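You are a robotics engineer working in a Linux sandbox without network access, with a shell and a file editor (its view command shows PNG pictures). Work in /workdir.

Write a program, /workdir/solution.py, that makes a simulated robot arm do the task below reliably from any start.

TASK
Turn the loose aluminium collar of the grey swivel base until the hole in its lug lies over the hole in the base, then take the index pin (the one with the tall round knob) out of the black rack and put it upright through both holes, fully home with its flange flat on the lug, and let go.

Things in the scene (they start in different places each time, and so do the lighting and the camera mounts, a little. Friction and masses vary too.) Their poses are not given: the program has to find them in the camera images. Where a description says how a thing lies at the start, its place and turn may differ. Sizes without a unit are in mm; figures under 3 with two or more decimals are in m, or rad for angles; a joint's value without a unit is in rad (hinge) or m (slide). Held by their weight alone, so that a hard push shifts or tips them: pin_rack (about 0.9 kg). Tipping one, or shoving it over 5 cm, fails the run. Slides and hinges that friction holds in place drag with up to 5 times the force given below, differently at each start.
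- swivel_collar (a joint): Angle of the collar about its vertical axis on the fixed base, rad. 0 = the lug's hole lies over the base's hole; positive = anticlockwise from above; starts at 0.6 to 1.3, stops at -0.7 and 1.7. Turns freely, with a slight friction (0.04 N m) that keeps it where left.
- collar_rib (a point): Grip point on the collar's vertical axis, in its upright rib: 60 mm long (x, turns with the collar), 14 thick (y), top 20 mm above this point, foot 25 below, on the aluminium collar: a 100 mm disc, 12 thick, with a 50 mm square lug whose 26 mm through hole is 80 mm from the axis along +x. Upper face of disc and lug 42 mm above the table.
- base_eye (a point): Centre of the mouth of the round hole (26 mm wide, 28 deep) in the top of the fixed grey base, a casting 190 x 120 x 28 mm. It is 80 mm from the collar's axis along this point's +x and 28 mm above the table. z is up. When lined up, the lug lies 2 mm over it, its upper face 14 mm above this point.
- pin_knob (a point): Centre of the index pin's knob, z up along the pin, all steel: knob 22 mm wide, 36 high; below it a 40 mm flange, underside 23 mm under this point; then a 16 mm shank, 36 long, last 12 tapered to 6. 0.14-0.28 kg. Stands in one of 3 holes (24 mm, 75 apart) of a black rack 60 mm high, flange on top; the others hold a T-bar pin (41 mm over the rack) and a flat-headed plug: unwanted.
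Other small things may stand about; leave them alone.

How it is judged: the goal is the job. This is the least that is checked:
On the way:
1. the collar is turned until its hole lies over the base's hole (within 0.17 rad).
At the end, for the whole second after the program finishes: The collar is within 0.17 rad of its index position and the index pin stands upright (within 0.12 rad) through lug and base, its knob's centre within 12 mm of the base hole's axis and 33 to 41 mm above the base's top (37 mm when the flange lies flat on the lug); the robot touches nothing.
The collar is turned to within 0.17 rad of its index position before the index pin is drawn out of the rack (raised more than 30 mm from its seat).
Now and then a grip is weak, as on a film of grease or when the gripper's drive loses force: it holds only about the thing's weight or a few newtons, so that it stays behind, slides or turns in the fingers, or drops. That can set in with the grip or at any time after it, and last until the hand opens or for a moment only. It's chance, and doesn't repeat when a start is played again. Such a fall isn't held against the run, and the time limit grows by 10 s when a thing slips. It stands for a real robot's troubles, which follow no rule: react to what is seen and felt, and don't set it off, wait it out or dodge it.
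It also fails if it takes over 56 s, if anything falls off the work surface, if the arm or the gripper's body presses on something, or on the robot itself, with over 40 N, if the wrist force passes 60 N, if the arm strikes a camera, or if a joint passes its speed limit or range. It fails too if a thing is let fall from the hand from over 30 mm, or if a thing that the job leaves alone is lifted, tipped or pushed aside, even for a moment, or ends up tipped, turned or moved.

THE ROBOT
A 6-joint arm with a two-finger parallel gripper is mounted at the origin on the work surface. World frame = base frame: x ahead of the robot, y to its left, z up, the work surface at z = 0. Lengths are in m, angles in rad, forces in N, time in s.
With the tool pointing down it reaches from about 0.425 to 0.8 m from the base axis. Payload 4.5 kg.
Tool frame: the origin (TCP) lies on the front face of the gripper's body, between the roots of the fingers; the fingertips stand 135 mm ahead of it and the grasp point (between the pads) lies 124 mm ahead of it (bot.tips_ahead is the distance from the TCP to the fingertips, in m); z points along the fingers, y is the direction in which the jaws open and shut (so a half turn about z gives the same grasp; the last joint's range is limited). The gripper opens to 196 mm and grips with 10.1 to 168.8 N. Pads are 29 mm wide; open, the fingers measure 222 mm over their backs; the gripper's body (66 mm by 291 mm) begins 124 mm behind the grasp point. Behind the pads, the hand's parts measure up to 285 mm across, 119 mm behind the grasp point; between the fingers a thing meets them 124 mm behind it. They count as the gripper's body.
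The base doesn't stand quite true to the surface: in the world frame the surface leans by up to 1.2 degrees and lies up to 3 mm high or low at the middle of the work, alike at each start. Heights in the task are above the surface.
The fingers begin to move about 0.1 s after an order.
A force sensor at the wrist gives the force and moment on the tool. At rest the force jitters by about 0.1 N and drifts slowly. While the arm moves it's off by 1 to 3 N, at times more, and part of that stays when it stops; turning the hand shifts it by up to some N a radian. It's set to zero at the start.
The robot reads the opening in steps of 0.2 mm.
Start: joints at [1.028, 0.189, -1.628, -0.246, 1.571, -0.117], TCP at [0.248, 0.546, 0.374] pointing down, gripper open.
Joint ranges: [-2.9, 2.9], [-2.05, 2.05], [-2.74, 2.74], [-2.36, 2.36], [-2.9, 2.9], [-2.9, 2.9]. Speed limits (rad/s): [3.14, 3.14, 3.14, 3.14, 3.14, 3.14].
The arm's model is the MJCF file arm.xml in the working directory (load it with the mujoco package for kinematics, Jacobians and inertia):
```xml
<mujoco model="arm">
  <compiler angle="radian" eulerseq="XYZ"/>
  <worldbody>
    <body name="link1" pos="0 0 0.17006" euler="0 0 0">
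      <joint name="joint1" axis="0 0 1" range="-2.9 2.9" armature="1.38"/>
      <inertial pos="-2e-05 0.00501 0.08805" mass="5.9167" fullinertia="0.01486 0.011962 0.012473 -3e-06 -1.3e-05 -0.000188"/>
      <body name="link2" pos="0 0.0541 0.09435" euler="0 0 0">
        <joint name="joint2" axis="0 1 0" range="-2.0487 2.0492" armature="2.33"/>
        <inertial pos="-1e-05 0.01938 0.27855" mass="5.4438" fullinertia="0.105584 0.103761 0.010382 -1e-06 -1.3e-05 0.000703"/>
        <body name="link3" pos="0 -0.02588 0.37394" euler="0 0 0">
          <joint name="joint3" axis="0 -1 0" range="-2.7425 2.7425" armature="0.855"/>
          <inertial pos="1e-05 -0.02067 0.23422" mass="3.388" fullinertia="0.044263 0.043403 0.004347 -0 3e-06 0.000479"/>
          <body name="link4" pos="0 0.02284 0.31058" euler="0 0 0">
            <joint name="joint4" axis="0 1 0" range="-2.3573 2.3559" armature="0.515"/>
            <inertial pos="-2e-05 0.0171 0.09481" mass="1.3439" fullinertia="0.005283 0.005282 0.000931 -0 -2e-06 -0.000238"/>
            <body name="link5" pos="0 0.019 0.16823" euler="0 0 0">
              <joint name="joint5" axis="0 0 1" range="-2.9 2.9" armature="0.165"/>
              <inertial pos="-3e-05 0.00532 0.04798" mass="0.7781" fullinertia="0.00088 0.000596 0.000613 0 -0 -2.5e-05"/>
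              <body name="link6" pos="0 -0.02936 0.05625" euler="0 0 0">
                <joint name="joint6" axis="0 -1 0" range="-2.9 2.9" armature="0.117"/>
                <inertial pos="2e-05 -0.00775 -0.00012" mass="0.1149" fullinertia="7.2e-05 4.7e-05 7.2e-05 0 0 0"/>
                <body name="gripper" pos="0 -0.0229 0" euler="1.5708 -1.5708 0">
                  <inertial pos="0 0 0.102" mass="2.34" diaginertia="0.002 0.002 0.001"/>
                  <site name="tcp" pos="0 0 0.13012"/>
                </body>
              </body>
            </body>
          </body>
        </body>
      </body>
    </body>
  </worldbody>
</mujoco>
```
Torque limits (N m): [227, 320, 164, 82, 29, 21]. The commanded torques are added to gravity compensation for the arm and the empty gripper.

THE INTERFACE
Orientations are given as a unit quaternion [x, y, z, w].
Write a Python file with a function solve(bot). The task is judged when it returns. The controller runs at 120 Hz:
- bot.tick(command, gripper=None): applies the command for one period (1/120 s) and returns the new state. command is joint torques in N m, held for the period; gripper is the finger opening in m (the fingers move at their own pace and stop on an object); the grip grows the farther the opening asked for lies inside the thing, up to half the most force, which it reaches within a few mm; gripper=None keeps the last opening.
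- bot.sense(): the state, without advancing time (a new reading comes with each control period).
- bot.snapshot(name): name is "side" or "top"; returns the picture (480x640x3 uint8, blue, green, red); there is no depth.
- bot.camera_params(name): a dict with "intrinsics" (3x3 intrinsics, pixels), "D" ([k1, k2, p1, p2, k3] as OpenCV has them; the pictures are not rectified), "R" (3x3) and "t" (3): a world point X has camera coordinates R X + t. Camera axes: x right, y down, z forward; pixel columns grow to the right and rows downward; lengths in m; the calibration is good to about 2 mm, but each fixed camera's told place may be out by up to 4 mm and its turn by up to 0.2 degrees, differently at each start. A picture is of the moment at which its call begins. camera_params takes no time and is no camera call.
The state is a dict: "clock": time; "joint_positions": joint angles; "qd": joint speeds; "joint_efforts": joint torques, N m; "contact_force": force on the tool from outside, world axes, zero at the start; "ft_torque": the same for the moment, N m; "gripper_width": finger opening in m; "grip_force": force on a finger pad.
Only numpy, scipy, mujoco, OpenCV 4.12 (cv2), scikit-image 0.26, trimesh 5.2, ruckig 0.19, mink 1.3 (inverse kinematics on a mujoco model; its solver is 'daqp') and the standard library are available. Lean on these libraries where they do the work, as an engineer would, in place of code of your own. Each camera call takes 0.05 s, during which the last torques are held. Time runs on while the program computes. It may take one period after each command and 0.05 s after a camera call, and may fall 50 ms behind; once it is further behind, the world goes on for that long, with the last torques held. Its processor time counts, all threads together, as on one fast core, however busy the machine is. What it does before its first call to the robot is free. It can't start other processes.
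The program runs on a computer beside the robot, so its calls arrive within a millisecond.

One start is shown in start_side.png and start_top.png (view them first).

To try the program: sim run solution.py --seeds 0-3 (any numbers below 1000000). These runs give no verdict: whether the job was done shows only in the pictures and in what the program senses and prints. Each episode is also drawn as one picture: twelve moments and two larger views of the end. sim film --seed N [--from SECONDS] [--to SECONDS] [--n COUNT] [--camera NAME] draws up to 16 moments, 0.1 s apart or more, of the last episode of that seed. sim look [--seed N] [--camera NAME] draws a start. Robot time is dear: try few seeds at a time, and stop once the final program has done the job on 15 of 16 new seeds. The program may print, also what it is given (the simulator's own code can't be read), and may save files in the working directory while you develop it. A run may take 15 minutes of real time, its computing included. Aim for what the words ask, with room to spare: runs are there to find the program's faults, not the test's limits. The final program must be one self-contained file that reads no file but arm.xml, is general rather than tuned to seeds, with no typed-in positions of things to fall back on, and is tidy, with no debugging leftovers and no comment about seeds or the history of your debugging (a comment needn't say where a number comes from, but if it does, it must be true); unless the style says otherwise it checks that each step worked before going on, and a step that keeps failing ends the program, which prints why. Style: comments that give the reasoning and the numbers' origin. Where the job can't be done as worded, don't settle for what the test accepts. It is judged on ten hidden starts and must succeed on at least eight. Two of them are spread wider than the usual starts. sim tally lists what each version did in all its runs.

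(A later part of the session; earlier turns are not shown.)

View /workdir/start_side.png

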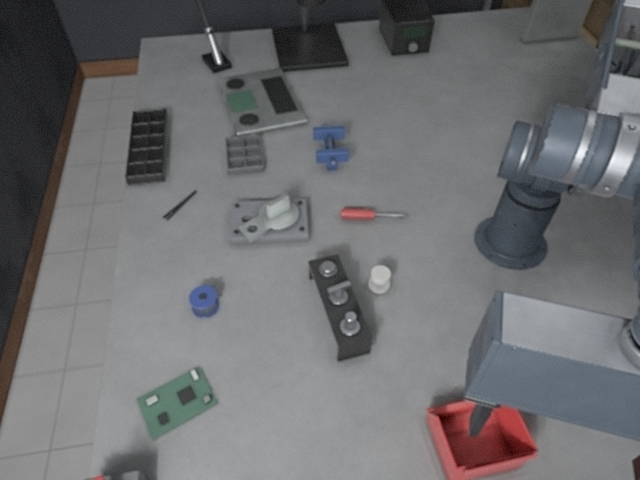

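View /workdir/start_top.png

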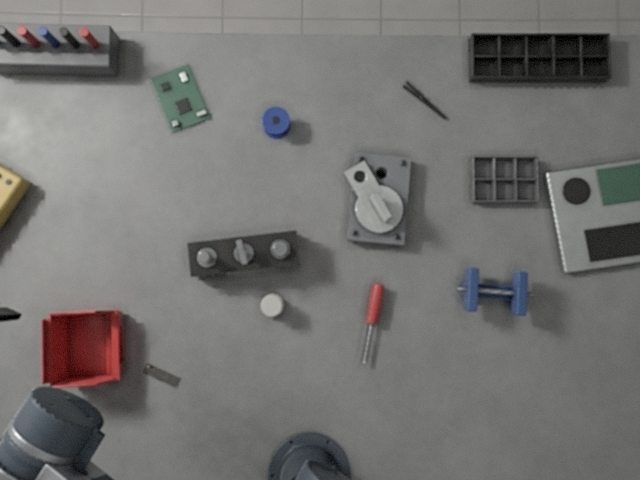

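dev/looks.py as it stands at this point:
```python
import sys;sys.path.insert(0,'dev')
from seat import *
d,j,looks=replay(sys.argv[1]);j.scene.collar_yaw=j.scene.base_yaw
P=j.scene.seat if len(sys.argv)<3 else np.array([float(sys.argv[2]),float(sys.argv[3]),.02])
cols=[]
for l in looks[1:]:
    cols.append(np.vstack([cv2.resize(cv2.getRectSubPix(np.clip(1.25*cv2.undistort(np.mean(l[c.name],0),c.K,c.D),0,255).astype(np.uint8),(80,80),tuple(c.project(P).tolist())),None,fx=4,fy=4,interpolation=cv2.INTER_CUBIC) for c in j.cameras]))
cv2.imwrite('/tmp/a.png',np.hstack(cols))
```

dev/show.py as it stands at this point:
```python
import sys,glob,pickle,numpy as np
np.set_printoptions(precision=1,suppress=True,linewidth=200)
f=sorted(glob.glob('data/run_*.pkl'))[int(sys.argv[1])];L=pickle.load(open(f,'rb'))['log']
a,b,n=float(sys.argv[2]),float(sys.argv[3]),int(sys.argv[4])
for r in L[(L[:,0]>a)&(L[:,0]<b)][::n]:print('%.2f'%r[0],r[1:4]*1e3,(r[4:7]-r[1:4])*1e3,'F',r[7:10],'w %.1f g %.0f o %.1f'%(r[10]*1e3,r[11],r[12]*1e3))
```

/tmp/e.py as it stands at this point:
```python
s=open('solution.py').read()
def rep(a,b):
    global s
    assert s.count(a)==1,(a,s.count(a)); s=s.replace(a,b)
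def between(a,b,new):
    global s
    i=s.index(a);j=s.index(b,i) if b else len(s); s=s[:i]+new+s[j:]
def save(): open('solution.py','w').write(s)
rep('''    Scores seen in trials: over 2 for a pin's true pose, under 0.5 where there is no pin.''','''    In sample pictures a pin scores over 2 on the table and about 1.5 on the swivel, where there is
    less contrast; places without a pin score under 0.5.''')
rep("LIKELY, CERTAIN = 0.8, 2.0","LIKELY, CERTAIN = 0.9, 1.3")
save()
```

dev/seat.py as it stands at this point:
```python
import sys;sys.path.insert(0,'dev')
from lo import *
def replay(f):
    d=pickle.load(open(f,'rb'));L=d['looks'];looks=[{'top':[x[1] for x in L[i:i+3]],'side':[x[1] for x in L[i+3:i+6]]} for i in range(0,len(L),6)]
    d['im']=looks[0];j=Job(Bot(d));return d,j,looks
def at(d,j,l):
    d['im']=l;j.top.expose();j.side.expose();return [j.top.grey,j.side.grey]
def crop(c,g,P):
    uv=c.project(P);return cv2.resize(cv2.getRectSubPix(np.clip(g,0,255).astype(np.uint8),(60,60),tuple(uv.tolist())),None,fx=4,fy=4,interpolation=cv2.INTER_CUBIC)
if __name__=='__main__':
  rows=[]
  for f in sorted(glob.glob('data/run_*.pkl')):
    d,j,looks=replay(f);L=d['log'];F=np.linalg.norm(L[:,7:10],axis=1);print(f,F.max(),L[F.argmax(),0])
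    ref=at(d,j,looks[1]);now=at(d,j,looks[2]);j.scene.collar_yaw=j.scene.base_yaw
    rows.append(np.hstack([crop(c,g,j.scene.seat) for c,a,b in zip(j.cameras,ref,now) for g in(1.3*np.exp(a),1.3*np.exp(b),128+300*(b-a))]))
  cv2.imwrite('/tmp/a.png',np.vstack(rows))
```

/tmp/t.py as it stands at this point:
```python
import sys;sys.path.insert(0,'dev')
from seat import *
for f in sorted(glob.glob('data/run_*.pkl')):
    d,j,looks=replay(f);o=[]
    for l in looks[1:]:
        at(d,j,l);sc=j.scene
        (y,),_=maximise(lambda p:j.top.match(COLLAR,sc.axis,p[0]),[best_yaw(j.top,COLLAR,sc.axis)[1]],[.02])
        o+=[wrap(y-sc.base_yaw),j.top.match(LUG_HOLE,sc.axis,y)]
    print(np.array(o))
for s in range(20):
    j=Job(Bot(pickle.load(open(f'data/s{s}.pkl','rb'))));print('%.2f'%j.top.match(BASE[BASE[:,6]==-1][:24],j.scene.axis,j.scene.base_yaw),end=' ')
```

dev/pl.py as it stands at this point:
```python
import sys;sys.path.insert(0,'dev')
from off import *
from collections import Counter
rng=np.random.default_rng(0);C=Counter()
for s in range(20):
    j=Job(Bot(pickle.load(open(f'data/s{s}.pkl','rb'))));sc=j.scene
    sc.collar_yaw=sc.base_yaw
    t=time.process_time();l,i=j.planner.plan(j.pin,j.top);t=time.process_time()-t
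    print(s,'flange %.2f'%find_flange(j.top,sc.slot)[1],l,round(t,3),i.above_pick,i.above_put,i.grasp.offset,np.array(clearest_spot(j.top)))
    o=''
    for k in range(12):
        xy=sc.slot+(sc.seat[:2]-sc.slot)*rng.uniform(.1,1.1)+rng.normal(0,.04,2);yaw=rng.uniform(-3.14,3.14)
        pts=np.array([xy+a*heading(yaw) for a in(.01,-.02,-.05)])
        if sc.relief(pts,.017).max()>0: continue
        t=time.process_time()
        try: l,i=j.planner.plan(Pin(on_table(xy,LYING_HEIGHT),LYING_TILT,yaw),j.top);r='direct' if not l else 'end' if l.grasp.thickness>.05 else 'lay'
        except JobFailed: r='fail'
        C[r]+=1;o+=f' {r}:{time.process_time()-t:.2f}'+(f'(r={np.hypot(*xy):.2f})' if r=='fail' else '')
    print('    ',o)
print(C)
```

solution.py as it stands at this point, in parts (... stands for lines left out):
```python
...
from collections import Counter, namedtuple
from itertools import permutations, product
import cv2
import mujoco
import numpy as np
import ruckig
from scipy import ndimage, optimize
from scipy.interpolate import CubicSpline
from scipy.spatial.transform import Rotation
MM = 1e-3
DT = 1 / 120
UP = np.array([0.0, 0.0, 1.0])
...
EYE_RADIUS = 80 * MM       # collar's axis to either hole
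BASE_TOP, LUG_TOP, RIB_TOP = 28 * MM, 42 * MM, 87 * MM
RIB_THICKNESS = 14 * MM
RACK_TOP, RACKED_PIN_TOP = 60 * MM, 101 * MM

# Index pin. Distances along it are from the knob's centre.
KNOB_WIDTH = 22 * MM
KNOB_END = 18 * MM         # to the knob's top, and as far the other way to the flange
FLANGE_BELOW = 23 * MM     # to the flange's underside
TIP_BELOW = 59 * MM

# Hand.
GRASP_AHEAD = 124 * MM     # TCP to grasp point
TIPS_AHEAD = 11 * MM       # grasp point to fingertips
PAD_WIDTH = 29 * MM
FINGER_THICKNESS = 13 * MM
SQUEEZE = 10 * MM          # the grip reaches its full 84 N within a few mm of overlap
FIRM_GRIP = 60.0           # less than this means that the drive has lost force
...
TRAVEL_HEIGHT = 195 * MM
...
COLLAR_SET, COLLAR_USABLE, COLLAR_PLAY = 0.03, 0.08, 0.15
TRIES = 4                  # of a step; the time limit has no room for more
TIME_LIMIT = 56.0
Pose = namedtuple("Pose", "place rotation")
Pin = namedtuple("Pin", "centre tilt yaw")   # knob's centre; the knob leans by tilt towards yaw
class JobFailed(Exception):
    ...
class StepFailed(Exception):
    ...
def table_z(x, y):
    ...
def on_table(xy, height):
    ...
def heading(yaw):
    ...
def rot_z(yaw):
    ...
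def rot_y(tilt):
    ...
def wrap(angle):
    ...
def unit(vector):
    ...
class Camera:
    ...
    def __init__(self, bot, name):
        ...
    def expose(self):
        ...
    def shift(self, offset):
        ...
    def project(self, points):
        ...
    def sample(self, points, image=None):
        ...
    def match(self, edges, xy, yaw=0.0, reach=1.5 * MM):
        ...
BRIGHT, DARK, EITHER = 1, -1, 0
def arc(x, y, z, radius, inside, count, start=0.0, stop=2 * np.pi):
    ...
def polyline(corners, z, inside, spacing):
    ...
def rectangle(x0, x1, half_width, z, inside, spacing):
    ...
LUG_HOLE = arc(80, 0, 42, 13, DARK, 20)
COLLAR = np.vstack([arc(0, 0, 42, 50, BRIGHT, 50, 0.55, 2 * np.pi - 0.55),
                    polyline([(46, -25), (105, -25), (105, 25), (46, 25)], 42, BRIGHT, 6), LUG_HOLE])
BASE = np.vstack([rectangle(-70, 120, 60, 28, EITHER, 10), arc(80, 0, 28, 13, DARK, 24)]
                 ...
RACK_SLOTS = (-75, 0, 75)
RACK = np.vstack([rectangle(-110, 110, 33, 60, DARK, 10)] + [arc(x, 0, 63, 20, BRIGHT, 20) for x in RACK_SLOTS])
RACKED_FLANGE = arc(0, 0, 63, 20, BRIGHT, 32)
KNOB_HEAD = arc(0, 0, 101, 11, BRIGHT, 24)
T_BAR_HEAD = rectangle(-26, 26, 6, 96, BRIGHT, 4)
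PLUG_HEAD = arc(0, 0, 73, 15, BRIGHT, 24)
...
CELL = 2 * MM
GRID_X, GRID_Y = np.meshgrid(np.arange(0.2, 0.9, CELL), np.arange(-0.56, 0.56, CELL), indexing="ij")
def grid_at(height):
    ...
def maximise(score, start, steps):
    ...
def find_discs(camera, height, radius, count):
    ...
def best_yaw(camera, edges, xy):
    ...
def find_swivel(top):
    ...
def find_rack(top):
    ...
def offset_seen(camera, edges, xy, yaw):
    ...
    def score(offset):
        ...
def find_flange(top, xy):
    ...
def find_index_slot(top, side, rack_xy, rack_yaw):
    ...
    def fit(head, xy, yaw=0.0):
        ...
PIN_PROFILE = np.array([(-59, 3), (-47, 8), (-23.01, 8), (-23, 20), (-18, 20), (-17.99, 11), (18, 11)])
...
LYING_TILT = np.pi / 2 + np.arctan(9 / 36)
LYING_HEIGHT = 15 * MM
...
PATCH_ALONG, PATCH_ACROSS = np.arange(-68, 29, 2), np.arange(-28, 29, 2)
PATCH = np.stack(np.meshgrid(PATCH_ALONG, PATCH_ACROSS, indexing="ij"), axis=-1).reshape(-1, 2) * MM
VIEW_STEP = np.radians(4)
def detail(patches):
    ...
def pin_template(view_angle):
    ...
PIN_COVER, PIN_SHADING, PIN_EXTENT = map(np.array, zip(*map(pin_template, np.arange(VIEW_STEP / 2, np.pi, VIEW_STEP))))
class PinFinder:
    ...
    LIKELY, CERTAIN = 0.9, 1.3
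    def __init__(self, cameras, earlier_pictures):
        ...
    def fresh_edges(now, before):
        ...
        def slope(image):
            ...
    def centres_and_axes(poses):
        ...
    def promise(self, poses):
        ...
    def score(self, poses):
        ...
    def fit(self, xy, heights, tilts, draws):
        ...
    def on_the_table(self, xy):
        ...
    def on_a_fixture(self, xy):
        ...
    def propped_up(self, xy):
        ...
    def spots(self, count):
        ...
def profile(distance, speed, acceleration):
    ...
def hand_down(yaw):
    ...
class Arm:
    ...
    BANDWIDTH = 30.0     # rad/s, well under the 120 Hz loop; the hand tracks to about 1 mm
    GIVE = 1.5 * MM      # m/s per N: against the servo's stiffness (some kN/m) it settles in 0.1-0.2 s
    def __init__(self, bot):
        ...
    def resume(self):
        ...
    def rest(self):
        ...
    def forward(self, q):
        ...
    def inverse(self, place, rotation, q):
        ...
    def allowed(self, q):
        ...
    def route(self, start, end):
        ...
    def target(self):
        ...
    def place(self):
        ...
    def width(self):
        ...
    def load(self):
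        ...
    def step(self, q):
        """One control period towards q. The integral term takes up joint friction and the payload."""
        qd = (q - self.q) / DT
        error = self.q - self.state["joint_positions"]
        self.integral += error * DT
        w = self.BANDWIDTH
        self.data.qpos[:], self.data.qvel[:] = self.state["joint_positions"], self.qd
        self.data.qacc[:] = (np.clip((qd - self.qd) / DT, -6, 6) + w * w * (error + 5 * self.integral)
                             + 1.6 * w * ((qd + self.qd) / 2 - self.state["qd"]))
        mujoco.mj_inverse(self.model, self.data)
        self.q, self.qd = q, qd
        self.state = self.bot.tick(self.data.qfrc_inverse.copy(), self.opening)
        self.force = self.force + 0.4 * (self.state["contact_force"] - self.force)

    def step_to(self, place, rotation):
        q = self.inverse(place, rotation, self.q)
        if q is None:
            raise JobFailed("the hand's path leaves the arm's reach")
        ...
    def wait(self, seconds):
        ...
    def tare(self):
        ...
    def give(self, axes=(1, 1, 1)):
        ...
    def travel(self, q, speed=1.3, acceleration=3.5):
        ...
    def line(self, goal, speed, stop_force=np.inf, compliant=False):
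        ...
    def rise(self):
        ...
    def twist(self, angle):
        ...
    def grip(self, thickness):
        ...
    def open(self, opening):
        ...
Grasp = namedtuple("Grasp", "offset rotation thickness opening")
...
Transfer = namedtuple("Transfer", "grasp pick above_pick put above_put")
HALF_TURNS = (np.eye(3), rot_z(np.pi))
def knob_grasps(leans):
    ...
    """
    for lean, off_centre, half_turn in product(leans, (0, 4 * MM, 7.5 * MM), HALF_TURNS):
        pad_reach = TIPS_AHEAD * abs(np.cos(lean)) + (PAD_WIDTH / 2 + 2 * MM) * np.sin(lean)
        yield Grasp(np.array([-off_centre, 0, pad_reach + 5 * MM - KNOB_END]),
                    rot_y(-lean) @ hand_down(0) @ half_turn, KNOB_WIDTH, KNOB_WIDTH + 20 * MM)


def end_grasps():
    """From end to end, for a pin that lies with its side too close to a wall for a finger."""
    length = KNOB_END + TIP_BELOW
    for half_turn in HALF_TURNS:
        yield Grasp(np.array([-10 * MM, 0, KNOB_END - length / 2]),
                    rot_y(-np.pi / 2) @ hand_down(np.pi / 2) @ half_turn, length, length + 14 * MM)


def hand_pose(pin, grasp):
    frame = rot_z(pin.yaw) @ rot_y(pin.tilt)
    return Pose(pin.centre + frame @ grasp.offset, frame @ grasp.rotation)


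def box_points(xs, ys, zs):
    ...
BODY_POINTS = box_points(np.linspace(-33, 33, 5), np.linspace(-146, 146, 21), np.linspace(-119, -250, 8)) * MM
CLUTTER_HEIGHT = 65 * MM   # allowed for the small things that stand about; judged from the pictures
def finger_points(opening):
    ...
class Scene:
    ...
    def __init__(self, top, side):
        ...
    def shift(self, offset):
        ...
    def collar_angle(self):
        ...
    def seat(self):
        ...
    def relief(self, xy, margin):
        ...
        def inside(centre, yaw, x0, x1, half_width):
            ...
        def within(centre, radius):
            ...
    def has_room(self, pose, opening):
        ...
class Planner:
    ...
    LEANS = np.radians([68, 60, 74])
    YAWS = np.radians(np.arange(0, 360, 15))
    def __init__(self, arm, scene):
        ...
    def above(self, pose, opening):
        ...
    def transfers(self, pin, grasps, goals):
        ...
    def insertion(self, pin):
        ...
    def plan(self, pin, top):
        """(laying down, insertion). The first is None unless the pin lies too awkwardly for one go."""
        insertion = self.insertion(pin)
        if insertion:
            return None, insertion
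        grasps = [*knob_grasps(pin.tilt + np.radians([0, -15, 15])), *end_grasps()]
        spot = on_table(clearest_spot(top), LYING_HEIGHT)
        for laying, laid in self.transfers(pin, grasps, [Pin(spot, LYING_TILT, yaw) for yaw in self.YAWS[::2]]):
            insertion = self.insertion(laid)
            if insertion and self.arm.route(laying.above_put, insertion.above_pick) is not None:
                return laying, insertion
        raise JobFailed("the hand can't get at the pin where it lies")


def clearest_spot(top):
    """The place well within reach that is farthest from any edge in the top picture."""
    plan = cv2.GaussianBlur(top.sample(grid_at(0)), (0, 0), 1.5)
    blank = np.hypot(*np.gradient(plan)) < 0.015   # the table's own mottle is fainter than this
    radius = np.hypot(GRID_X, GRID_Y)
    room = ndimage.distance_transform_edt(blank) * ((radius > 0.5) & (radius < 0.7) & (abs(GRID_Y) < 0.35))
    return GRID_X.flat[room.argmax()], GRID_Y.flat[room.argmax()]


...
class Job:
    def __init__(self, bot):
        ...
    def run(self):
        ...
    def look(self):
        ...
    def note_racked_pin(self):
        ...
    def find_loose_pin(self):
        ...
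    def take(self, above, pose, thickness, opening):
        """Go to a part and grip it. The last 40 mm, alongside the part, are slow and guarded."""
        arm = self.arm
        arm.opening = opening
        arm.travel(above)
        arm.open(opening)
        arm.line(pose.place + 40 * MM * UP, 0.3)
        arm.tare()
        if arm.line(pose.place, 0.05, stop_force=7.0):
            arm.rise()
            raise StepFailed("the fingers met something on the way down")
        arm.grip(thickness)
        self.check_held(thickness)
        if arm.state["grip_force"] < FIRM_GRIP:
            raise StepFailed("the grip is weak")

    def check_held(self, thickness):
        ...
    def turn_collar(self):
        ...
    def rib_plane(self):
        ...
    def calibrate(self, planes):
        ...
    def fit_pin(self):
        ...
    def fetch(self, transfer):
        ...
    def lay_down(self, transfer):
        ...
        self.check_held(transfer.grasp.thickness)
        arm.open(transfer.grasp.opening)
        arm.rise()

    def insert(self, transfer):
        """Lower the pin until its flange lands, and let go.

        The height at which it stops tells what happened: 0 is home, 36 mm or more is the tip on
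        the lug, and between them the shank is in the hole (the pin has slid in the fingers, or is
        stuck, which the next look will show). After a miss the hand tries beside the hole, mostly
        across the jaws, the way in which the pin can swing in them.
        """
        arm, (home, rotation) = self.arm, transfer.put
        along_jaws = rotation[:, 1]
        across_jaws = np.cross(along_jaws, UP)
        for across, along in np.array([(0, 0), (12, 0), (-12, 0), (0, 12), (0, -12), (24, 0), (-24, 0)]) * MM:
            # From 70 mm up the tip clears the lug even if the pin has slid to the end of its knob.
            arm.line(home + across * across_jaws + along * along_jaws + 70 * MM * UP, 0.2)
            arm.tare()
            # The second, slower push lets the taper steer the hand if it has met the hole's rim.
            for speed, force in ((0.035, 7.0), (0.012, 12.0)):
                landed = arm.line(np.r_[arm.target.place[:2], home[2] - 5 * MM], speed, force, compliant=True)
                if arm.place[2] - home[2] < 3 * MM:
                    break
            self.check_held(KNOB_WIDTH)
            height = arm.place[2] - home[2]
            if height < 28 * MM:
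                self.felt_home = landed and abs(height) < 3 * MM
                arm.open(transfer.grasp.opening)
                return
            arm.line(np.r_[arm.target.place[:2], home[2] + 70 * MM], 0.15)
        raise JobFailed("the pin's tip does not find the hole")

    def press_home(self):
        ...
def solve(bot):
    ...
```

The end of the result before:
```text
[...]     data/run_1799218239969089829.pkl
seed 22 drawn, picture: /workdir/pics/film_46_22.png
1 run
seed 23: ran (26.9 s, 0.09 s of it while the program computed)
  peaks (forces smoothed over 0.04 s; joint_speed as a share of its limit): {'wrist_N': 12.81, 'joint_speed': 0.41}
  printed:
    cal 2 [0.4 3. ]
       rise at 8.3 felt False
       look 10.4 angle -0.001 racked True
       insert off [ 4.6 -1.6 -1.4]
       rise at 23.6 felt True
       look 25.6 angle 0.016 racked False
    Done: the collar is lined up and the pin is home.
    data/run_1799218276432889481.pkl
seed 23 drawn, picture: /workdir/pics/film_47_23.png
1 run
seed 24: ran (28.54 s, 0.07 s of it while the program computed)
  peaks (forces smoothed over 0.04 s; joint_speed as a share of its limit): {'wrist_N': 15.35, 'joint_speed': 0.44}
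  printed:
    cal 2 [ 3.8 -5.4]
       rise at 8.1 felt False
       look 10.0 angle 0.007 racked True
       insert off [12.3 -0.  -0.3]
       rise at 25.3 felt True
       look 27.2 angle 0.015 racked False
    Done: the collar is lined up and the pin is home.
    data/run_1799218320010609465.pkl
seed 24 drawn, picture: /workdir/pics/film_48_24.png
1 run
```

```bash
cd /workdir; python - <<'E'
import glob,pickle,numpy as np
np.set_printoptions(precision=1,suppress=True,linewidth=200)
L=pickle.load(open('data/run_1799218239969089829.pkl','rb'))['log'];F=np.linalg.norm(L[:,13:16],axis=1)
for i in sorted(np.argsort(-F)[:14]):r=L[i];print('%.3f'%r[0],r[1:4]*1e3,(r[4:7]-r[1:4])*1e3,r[13:16],r[10]*1e3,r[11])
E
python dev/looks.py data/run_1799218239969089829.pkl .755 .188; cp /tmp/a.png /tmp/b.png;python dev/looks.py data/run_1799218133392234595.pkl .618 .2; python dev/show.py -3 24 25.3 3
```

View /tmp/b.png

View /tmp/a.png

```text
24.217 [770.9 181.6  30.5] [1.5 0.6 1.4] [54.9  7.9 -6.1] 90.89999999999999 0.0
24.225 [770.9 181.6  30.5] [0.8 0.6 1. ] [-53.2  -4.7  33.4] 90.89999999999999 23.306169194402173
32.608 [771.2 181.7  31.7] [0.8 0.3 0.7] [55.2  6.1 -2.8] 90.89999999999999 0.00018903540876635816
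32.625 [771.2 181.7  31.3] [1.3 0.5 1.1] [55.6  7.2 -6.5] 90.89999999999999 0.0
40.958 [772.4 180.3  29.4] [0.7 0.1 0.5] [54.1  9.6 -2.9] 91.125 0.0
40.975 [772.4 180.3  28.8] [0.7 0.1 0.4] [54.   9.5 -3.8] 91.125 0.0
41.092 [772.4 180.3  27.9] [0.8 0.2 0.4] [54.2  8.6 -2.5] 90.89999999999999 0.0
41.108 [772.4 180.3  27.9] [0.8 0.1 0.4] [54.1  8.9 -2. ] 90.89999999999999 0.0
41.125 [772.4 180.3  27.9] [0.8 0.1 0.4] [54.2  8.7 -1.9] 90.89999999999999 0.0
41.158 [772.4 180.3  27.9] [0.7 0.2 0.4] [54.2  8.6 -2.1] 90.89999999999999 0.0
41.175 [772.4 180.3  27.9] [0.7 0.1 0.4] [54.6  8.6 -1.9] 90.89999999999999 0.0
41.192 [772.4 180.3  27.9] [0.7 0.1 0.3] [54.   9.1 -2.1] 90.89999999999999 0.0
41.225 [772.2 180.3  27.9] [0.8 0.1 0.3] [57.   9.4 -9.3] 90.89999999999999 0.0
41.242 [771.9 180.3  27.9] [0.9 0.2 0.5] [54.1  9.  -4.3] 90.89999999999999 0.0
24.01 [770.9 181.6  40.4] [-0.6 -0.1 -0.4] F [-22.8  -3.6   2.2] w 90.9 g 0 o 91.0
24.03 [770.9 181.6  39.2] [0.5 0.1 0.3] F [ 1.2 -0.1  0.5] w 90.9 g 0 o 91.0
24.06 [770.9 181.6  37.9] [-0.6 -0.1 -0.4] F [-22.8  -3.4   1.9] w 90.9 g 0 o 91.0
24.08 [770.9 181.6  36.7] [0.5 0.1 0.3] F [0.8 0.6 0.4] w 90.9 g 0 o 91.0
24.11 [770.9 181.6  35.4] [-0.4 -0.1 -0.2] F [-23.6  -3.5   1.8] w 90.9 g 0 o 91.0
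24.13 [770.9 181.6  34.2] [0.6 0.1 0.4] F [1.4 0.7 0. ] w 90.9 g 0 o 91.0
24.16 [770.9 181.6  32.9] [-0.4 -0.1 -0.3] F [-23.3  -3.1   1.6] w 90.9 g 0 o 91.0
24.18 [770.9 181.6  31.7] [0.8 0.2 0.5] F [2.6 0.2 0.9] w 90.9 g 0 o 91.0
24.21 [770.9 181.6  30.5] [0.3 0.3 0.6] F [-22.4  -1.8  13.7] w 90.9 g 21 o 91.0
24.23 [770.9 181.6  30.5] [1.9 0.8 1.9] F [-1.3  0.8 12.6] w 90.9 g 0 o 91.0
24.26 [770.9 181.6  30.7] [1.2 0.9 1.7] F [-20.   -1.8  11.3] w 90.9 g 4 o 91.0
24.28 [770.9 181.6  31.1] [1.7 0.8 1.7] F [1.5 1.  2.7] w 90.9 g 0 o 91.0
24.31 [770.9 181.6  32.1] [0.4 0.4 0.4] F [-19.6  -2.2   0.8] w 90.9 g 1 o 91.0
24.33 [770.9 181.6  33.6] [0.9 0.3 0.3] F [ 0.3  0.8 -2.9] w 90.9 g 0 o 91.0
24.36 [770.9 181.6  35.8] [-0.4 -0.1 -0.7] F [-20.9  -2.4  -2.8] w 90.9 g 0 o 91.0
24.38 [770.9 181.6  38.8] [ 0.4 -0.  -0.3] F [-0.2  0.4 -4. ] w 90.9 g 0 o 91.0
24.41 [770.9 181.6  42.5] [-0.6 -0.2 -1. ] F [-21.5  -3.   -2.2] w 90.9 g 0 o 91.0
24.43 [770.9 181.6  47. ] [ 0.4 -0.1 -0.4] F [-0.5  0.3 -3.2] w 90.9 g 0 o 91.0
24.46 [770.9 181.6  52.2] [-0.5 -0.3 -1. ] F [-21.8  -2.7  -1.7] w 90.9 g 0 o 91.0
24.48 [770.9 181.6  58.2] [ 0.5 -0.1 -0.3] F [-0.2  0.8 -2.8] w 90.9 g 0 o 91.0
24.51 [770.9 181.6  64.8] [-0.4 -0.3 -0.9] F [-21.7  -1.8  -1.3] w 90.9 g 0 o 91.0
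24.53 [770.9 181.6  71.8] [ 0.5 -0.1 -0.2] F [ 0.2  1.5 -1.6] w 90.9 g 0 o 91.0
24.56 [770.9 181.6  79.1] [-0.8 -0.3 -1. ] F [-20.8  -1.2   1. ] w 90.9 g 0 o 91.0
24.58 [770.9 181.6  86.5] [-0.1 -0.2 -0.6] F [-2.4  1.  -0.4] w 90.9 g 0 o 91.0
24.61 [770.9 181.6  94. ] [-1.4 -0.5 -1.5] F [-21.2  -1.3   1. ] w 90.9 g 0 o 91.0
24.63 [770.9 181.6 101.5] [-0.6 -0.3 -0.9] F [-3.6  0.2 -1.2] w 90.9 g 0 o 91.0
24.66 [770.9 181.6 109. ] [-1.6 -0.5 -1.6] F [-20.7  -1.9   0.7] w 90.9 g 0 o 91.0
24.68 [770.9 181.6 116.5] [-0.7 -0.3 -0.9] F [-3.6 -0.4 -0.2] w 90.9 g 0 o 91.0
24.71 [770.9 181.6 124. ] [-1.6 -0.5 -1.6] F [-19.6  -1.4   1.8] w 90.9 g 0 o 91.0
24.73 [770.9 181.6 131.5] [-0.7 -0.3 -0.9] F [-4.   0.7  0.2] w 90.9 g 0 o 91.0
24.76 [770.9 181.6 138.9] [-1.7 -0.5 -1.6] F [-19.3  -0.5   1.6] w 90.9 g 0 o 91.0
24.78 [770.9 181.6 146.4] [-0.9 -0.3 -1. ] F [-5.1  0.1 -0.4] w 90.9 g 0 o 91.0
24.81 [770.9 181.6 153.7] [-1.7 -0.4 -1.6] F [-18.5  -1.2   1.7] w 90.9 g 0 o 91.0
24.83 [770.9 181.6 160.7] [-0.8 -0.3 -0.8] F [-4.2  0.2  1.3] w 90.9 g 0 o 91.0
24.86 [770.9 181.6 167.3] [-1.6 -0.4 -1.4] F [-18.2  -1.2   4. ] w 90.9 g 0 o 91.0
24.88 [770.9 181.6 173.2] [-0.6 -0.2 -0.6] F [-5.1 -0.1  2.4] w 90.9 g 0 o 91.0
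24.91 [770.9 181.6 178.4] [-1.1 -0.2 -0.9] F [-17.9  -0.7   4. ] w 90.9 g 0 o 91.0
24.93 [770.9 181.6 182.9] [0.2 0.  0.4] F [-5.2  0.   1.7] w 90.9 g 0 o 91.0
24.96 [770.9 181.6 186.7] [0.2 0.1 0.5] F [-17.7  -1.    3.3] w 90.9 g 0 o 91.0
24.98 [770.9 181.6 189.7] [1.9 0.5 2.2] F [-5.4 -0.4  1.5] w 90.9 g 0 o 91.0
25.01 [770.9 181.6 191.9] [2.3 0.6 2.8] F [-16.8  -0.8   4.8] w 90.9 g 0 o 91.0
25.03 [770.9 181.6 193.4] [4.  1.  4.7] F [-5.1 -0.3  4.1] w 90.9 g 0 o 91.0
25.06 [770.9 181.6 194.3] [3.7 1.1 4.6] F [-14.9  -0.4   7. ] w 90.9 g 0 o 91.0
25.08 [770.9 181.6 194.8] [4.2 1.2 4.9] F [-3.9  0.7  4.2] w 90.9 g 0 o 91.0
25.11 [770.9 181.6 195. ] [2.8 0.9 3.4] F [-17.   -0.6   2.9] w 90.9 g 0 o 91.0
25.13 [770.9 181.6 195. ] [2.9 0.8 3.4] F [-4.7  0.4  0.5] w 90.9 g 0 o 91.0
25.16 [770.9 181.6 195. ] [1.4 0.5 1.9] F [-17.3  -0.6   2. ] w 90.9 g 0 o 110.9
25.18 [770.9 181.6 195. ] [1.6 0.5 1.9] F [-4.8  0.1 -0.1] w 90.9 g 0 o 110.9
25.21 [770.9 181.6 195. ] [0.2 0.2 0.5] F [-17.   -0.5   1.3] w 90.9 g 0 o 110.9
25.23 [770.9 181.6 195. ] [0.3 0.1 0.5] F [-5.  -0.3 -0.4] w 90.9 g 0 o 110.9
25.26 [770.9 181.6 195. ] [-1.1 -0.2 -0.9] F [-16.9  -1.4   1.7] w 92.5 g 0 o 110.9
25.28 [770.9 181.6 195. ] [-1.  -0.2 -0.9] F [-4.9 -0.9 -0.3] w 95.8 g 0 o 110.9
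```

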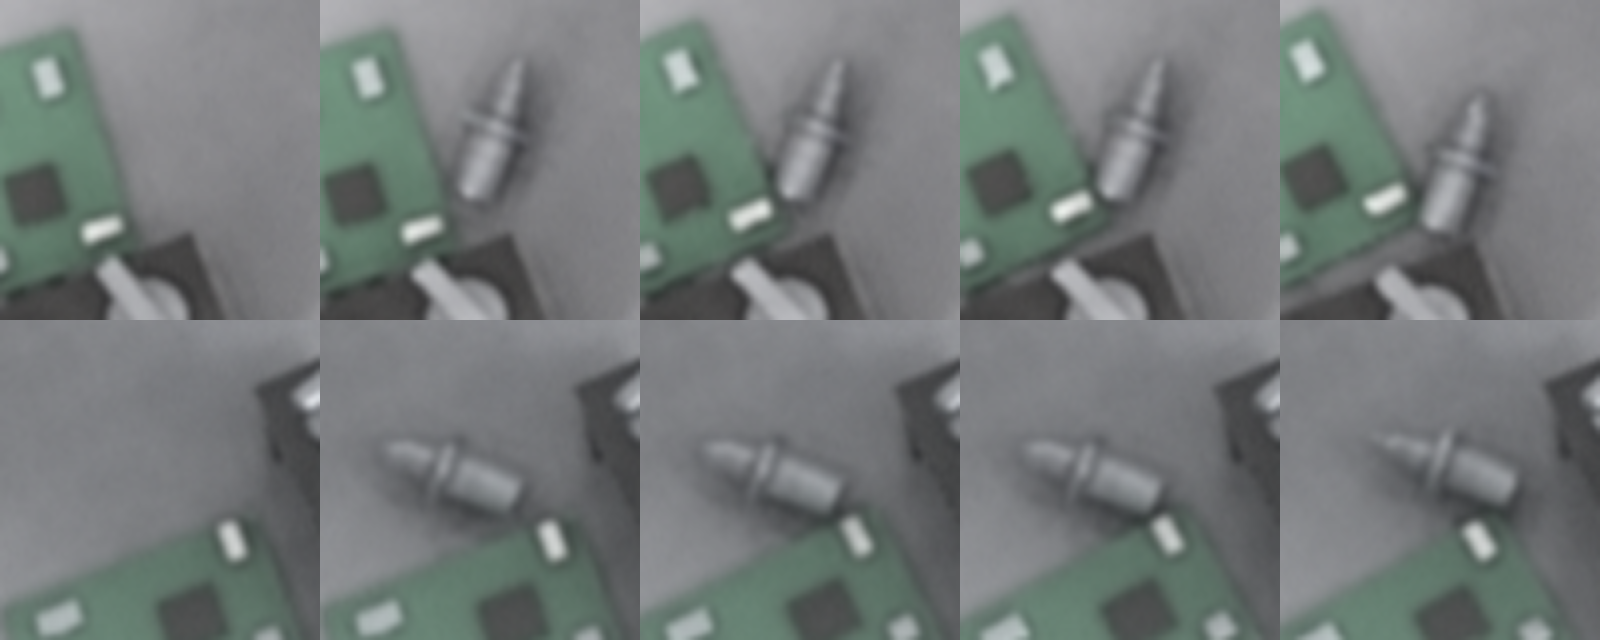

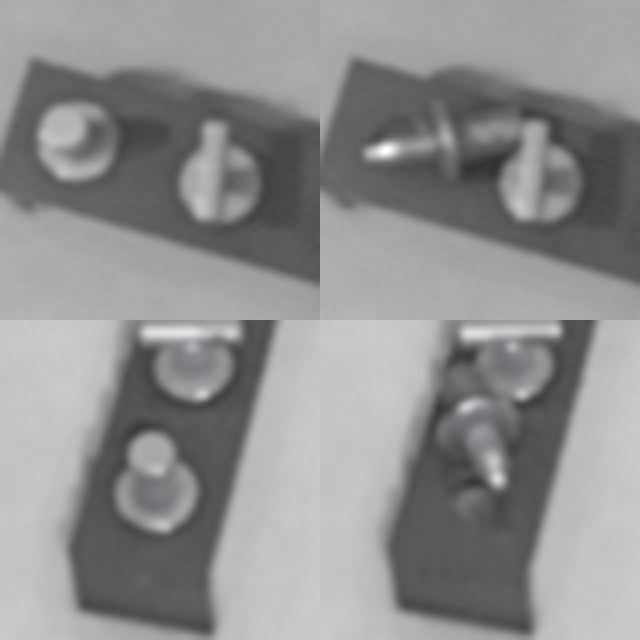

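```bash
cd /workdir; cat /tmp/ed.py - > /tmp/e.py <<'EOF'
between('''        """One control period towards q.''',"        self.force = self.force + 0.4",'''        """One control period towards q. The integral term takes up joint friction and the payload.

        The joints are springy, so within one period a motor feels only its own inertia. Feedback
        scaled by the whole arm's (up to five times that) sets the outstretched arm buzzing at
        60 Hz, so it is scaled by the mean of the two.
        """
        qd = (q - self.q) / DT
        error = self.q - self.state["joint_positions"]
        self.integral += error * DT
        w = self.BANDWIDTH
        feedback = w * w * (error + 4 * self.integral) + 1.6 * w * ((qd + self.qd) / 2 - self.state["qd"])
        self.data.qpos[:], self.data.qvel[:] = self.state["joint_positions"], self.qd
        self.data.qacc[:] = np.clip((qd - self.qd) / DT, -6, 6) + feedback / 2
        mujoco.mj_inverse(self.model, self.data)
        self.q, self.qd = q, qd
        self.state = self.bot.tick(self.data.qfrc_inverse + self.model.dof_armature * feedback / 2, self.opening)
''')
between("def end_grasps","def hand_pose",'''def shank_grasps():
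    """Square across the shank, 4 mm from the flange, for a pin whose knob is hemmed in."""
    for off_centre, half_turn in product((0, 5 * MM), HALF_TURNS):
        yield Grasp(np.array([-off_centre, 0, -FLANGE_BELOW - PAD_WIDTH / 2 - 4 * MM]),
                    rot_y(-np.pi / 2) @ hand_down(0) @ half_turn, SHANK_WIDTH, SHANK_WIDTH + 14 * MM)


''')
rep("*end_grasps()","*shank_grasps()")
rep("TIP_BELOW = 59 * MM\n","SHANK_WIDTH = 16 * MM\n")
between("def clearest_spot","\n\n\n# ----",'''def clear_spot(top, near):
    """The place nearest `near`, well within reach, with 80 mm of bare table round it (or the most)."""
    plan = cv2.GaussianBlur(top.sample(grid_at(0)), (0, 0), 1.5)
    blank = np.hypot(*np.gradient(plan)) < 0.015   # the table's own mottle is fainter than this
    radius = np.hypot(GRID_X, GRID_Y)
    room = np.minimum(ndimage.distance_transform_edt(blank) * CELL, 80 * MM) * ((radius > 0.5) & (radius < 0.7))
    best = np.argmax(room - 0.02 * np.hypot(GRID_X - near[0], GRID_Y - near[1]))
    return GRID_X.flat[best], GRID_Y.flat[best]''')
rep("clearest_spot(top), L","clear_spot(top, pin.centre), L")
rep("home[2] - 5 * MM], speed","home[2] - 12 * MM], speed")
rep("self.felt_home = landed and abs(height) < 3 * MM","self.felt_home = landed and height < 4 * MM")
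rep('''                if arm.place[2] - home[2] < 3 * MM:
                    break
            self.check_held(KNOB_WIDTH)
            height = arm.place[2] - home[2]
''','''                height = arm.place[2] - home[2]
                if height < 4 * MM:
                    break
            self.check_held(KNOB_WIDTH)
''')
rep('''        The height at which it stops tells what happened: 0 is home, 36 mm or more is the tip on
        the lug, and between them the shank is in the hole (the pin has slid in the fingers, or is
        stuck, which the next look will show). After a miss the hand tries beside the hole, mostly
        across the jaws, the way in which the pin can swing in them.''','''        The height at which it stops tells what happened: 0 is home (or some mm less, if the grip
        was nearer the flange than planned), 36 mm or more is the tip on the lug, and between them
        the shank is in the hole: the pin has slid in the fingers or is stuck, and is pressed home
        afterwards. After a miss the hand tries beside the hole, mostly across the jaws, the way in
        which the pin can swing in them.''')
rep("arm.line(pose.place, 0.05, stop_force=7.0)","arm.line(pose.place, 0.04, stop_force=7.0)")
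save()
EOF
python /tmp/e.py; sed -i "s/clearest_spot(j.top)/clear_spot(j.top,sc.seat)/; s/'end' if l.grasp.thickness>.05/'shank' if l.grasp.thickness<.02/" dev/pl.py; OMP_NUM_THREADS=1 python dev/pl.py | tail -5
cat > dev/buzz.py <<'E'

def solve(bot):
    a=Arm(bot);a.opening=.04
    for r,R in ((.8,hand_down(0)),(.84,hand_down(0)),(.73,rot_y(.45)@hand_down(0)),(.43,hand_down(0))):
        q=a.inverse(np.array([r,0,.195]),R,a.home)
        if q is None: print('no',r);continue
        a.travel(q);F=[];E=[];a.wait(.2)
        st=a.step
        def step(q):
            st(q);F.append(a.state['contact_force']);E.append(a.place-a.target.place)
        a.step=step;a.line(np.array([r,0,.13]),.1);a.wait(.3);a.rise();a.step=st
        M=np.zeros((6,6));mujoco.mj_forward(a.model,a.data);mujoco.mj_fullM(a.model,a.data,M)
        print(r,'eig',np.linalg.eigvals(M/a.model.dof_armature[:,None]).real.max().round(2),'buzz',np.abs(np.diff(F,axis=0)).max().round(1),'err',(np.abs(E).max(0)*1e3).round(1))
E
cat solution.py dev/buzz.py > probe.py; sim run probe.py --seeds 0
cat > /tmp/t.py <<'E'
import sys;sys.path.insert(0,'dev')
from seat import *
d,j,looks=replay('data/run_1799218133392234595.pkl');j.pictures_racked=at(d,j,looks[1]);at(d,j,looks[2]);j.scene.collar_yaw=j.scene.base_yaw;j.find_loose_pin();print(j.pin);print(j.planner.plan(j.pin,j.top)[0])
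E
python /tmp/t.py
```

```text
18 flange 0.78 None 0.011 [ 0.104  0.086 -1.936 -0.452  1.571  0.439] [-0.295  0.325 -1.633 -0.388  1.571  0.04 ] [ 0.     0.    -0.002] [0.66  0.072]
      direct:0.03 lay:0.11
19 flange 0.76 None 0.011 [ 0.46   0.216 -1.781 -0.426  1.571  0.813] [-0.57   0.108 -1.912 -0.449  1.571 -0.218] [ 0.     0.    -0.002] [ 0.638 -0.248]
      lay:0.07 lay:0.11 shank:0.09 direct:0.02 direct:0.01 direct:0.01 direct:0.01
Counter({'direct': 80, 'lay': 22, 'shank': 9, 'fail': 1})
seed 0: ran (12.7 s)
  peaks (forces smoothed over 0.04 s; joint_speed as a share of its limit): {'wrist_N': 7.01, 'joint_speed': 0.41}
  printed:
    0.8 eig 4.58 buzz 0.9 err [0.5 0.4 2. ]
    0.84 eig 4.77 buzz 0.7 err [0.6 0.1 1.9]
    no 0.73
    0.43 eig 3.35 buzz 1.0 err [1.  0.1 1.6]
seed 0 drawn, picture: /workdir/pics/film_49_0.png
1 run
Pin(centre=array([0.619, 0.191, 0.073]), tilt=np.float64(1.8635056807267414), yaw=np.float64(4.938214619897083))
Transfer(grasp=Grasp(offset=array([ 0.   ,  0.   , -0.041]), rotation=array([[ 0.,  0.,  1.],
       [ 0., -1.,  0.],
       [ 1.,  0., -0.]]), thickness=0.016, opening=0.03), pick=Pose(place=array([0.611, 0.23 , 0.085]), rotation=array([[ 0.214, -0.975, -0.065],
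       [-0.933, -0.224,  0.281],
       [-0.289,  0.   , -0.957]])), above_pick=array([ 0.115,  0.359, -1.604, -0.359,  1.862,  1.455]), put=Pose(place=array([0.465, 0.218, 0.024]), rotation=array([[ 0.84 ,  0.5  , -0.21 ],
       [ 0.485, -0.866, -0.121],
       [-0.243,  0.   , -0.97 ]])), above_put=array([ 0.329,  0.181, -1.672, -0.042,  1.524, -0.189]))
```

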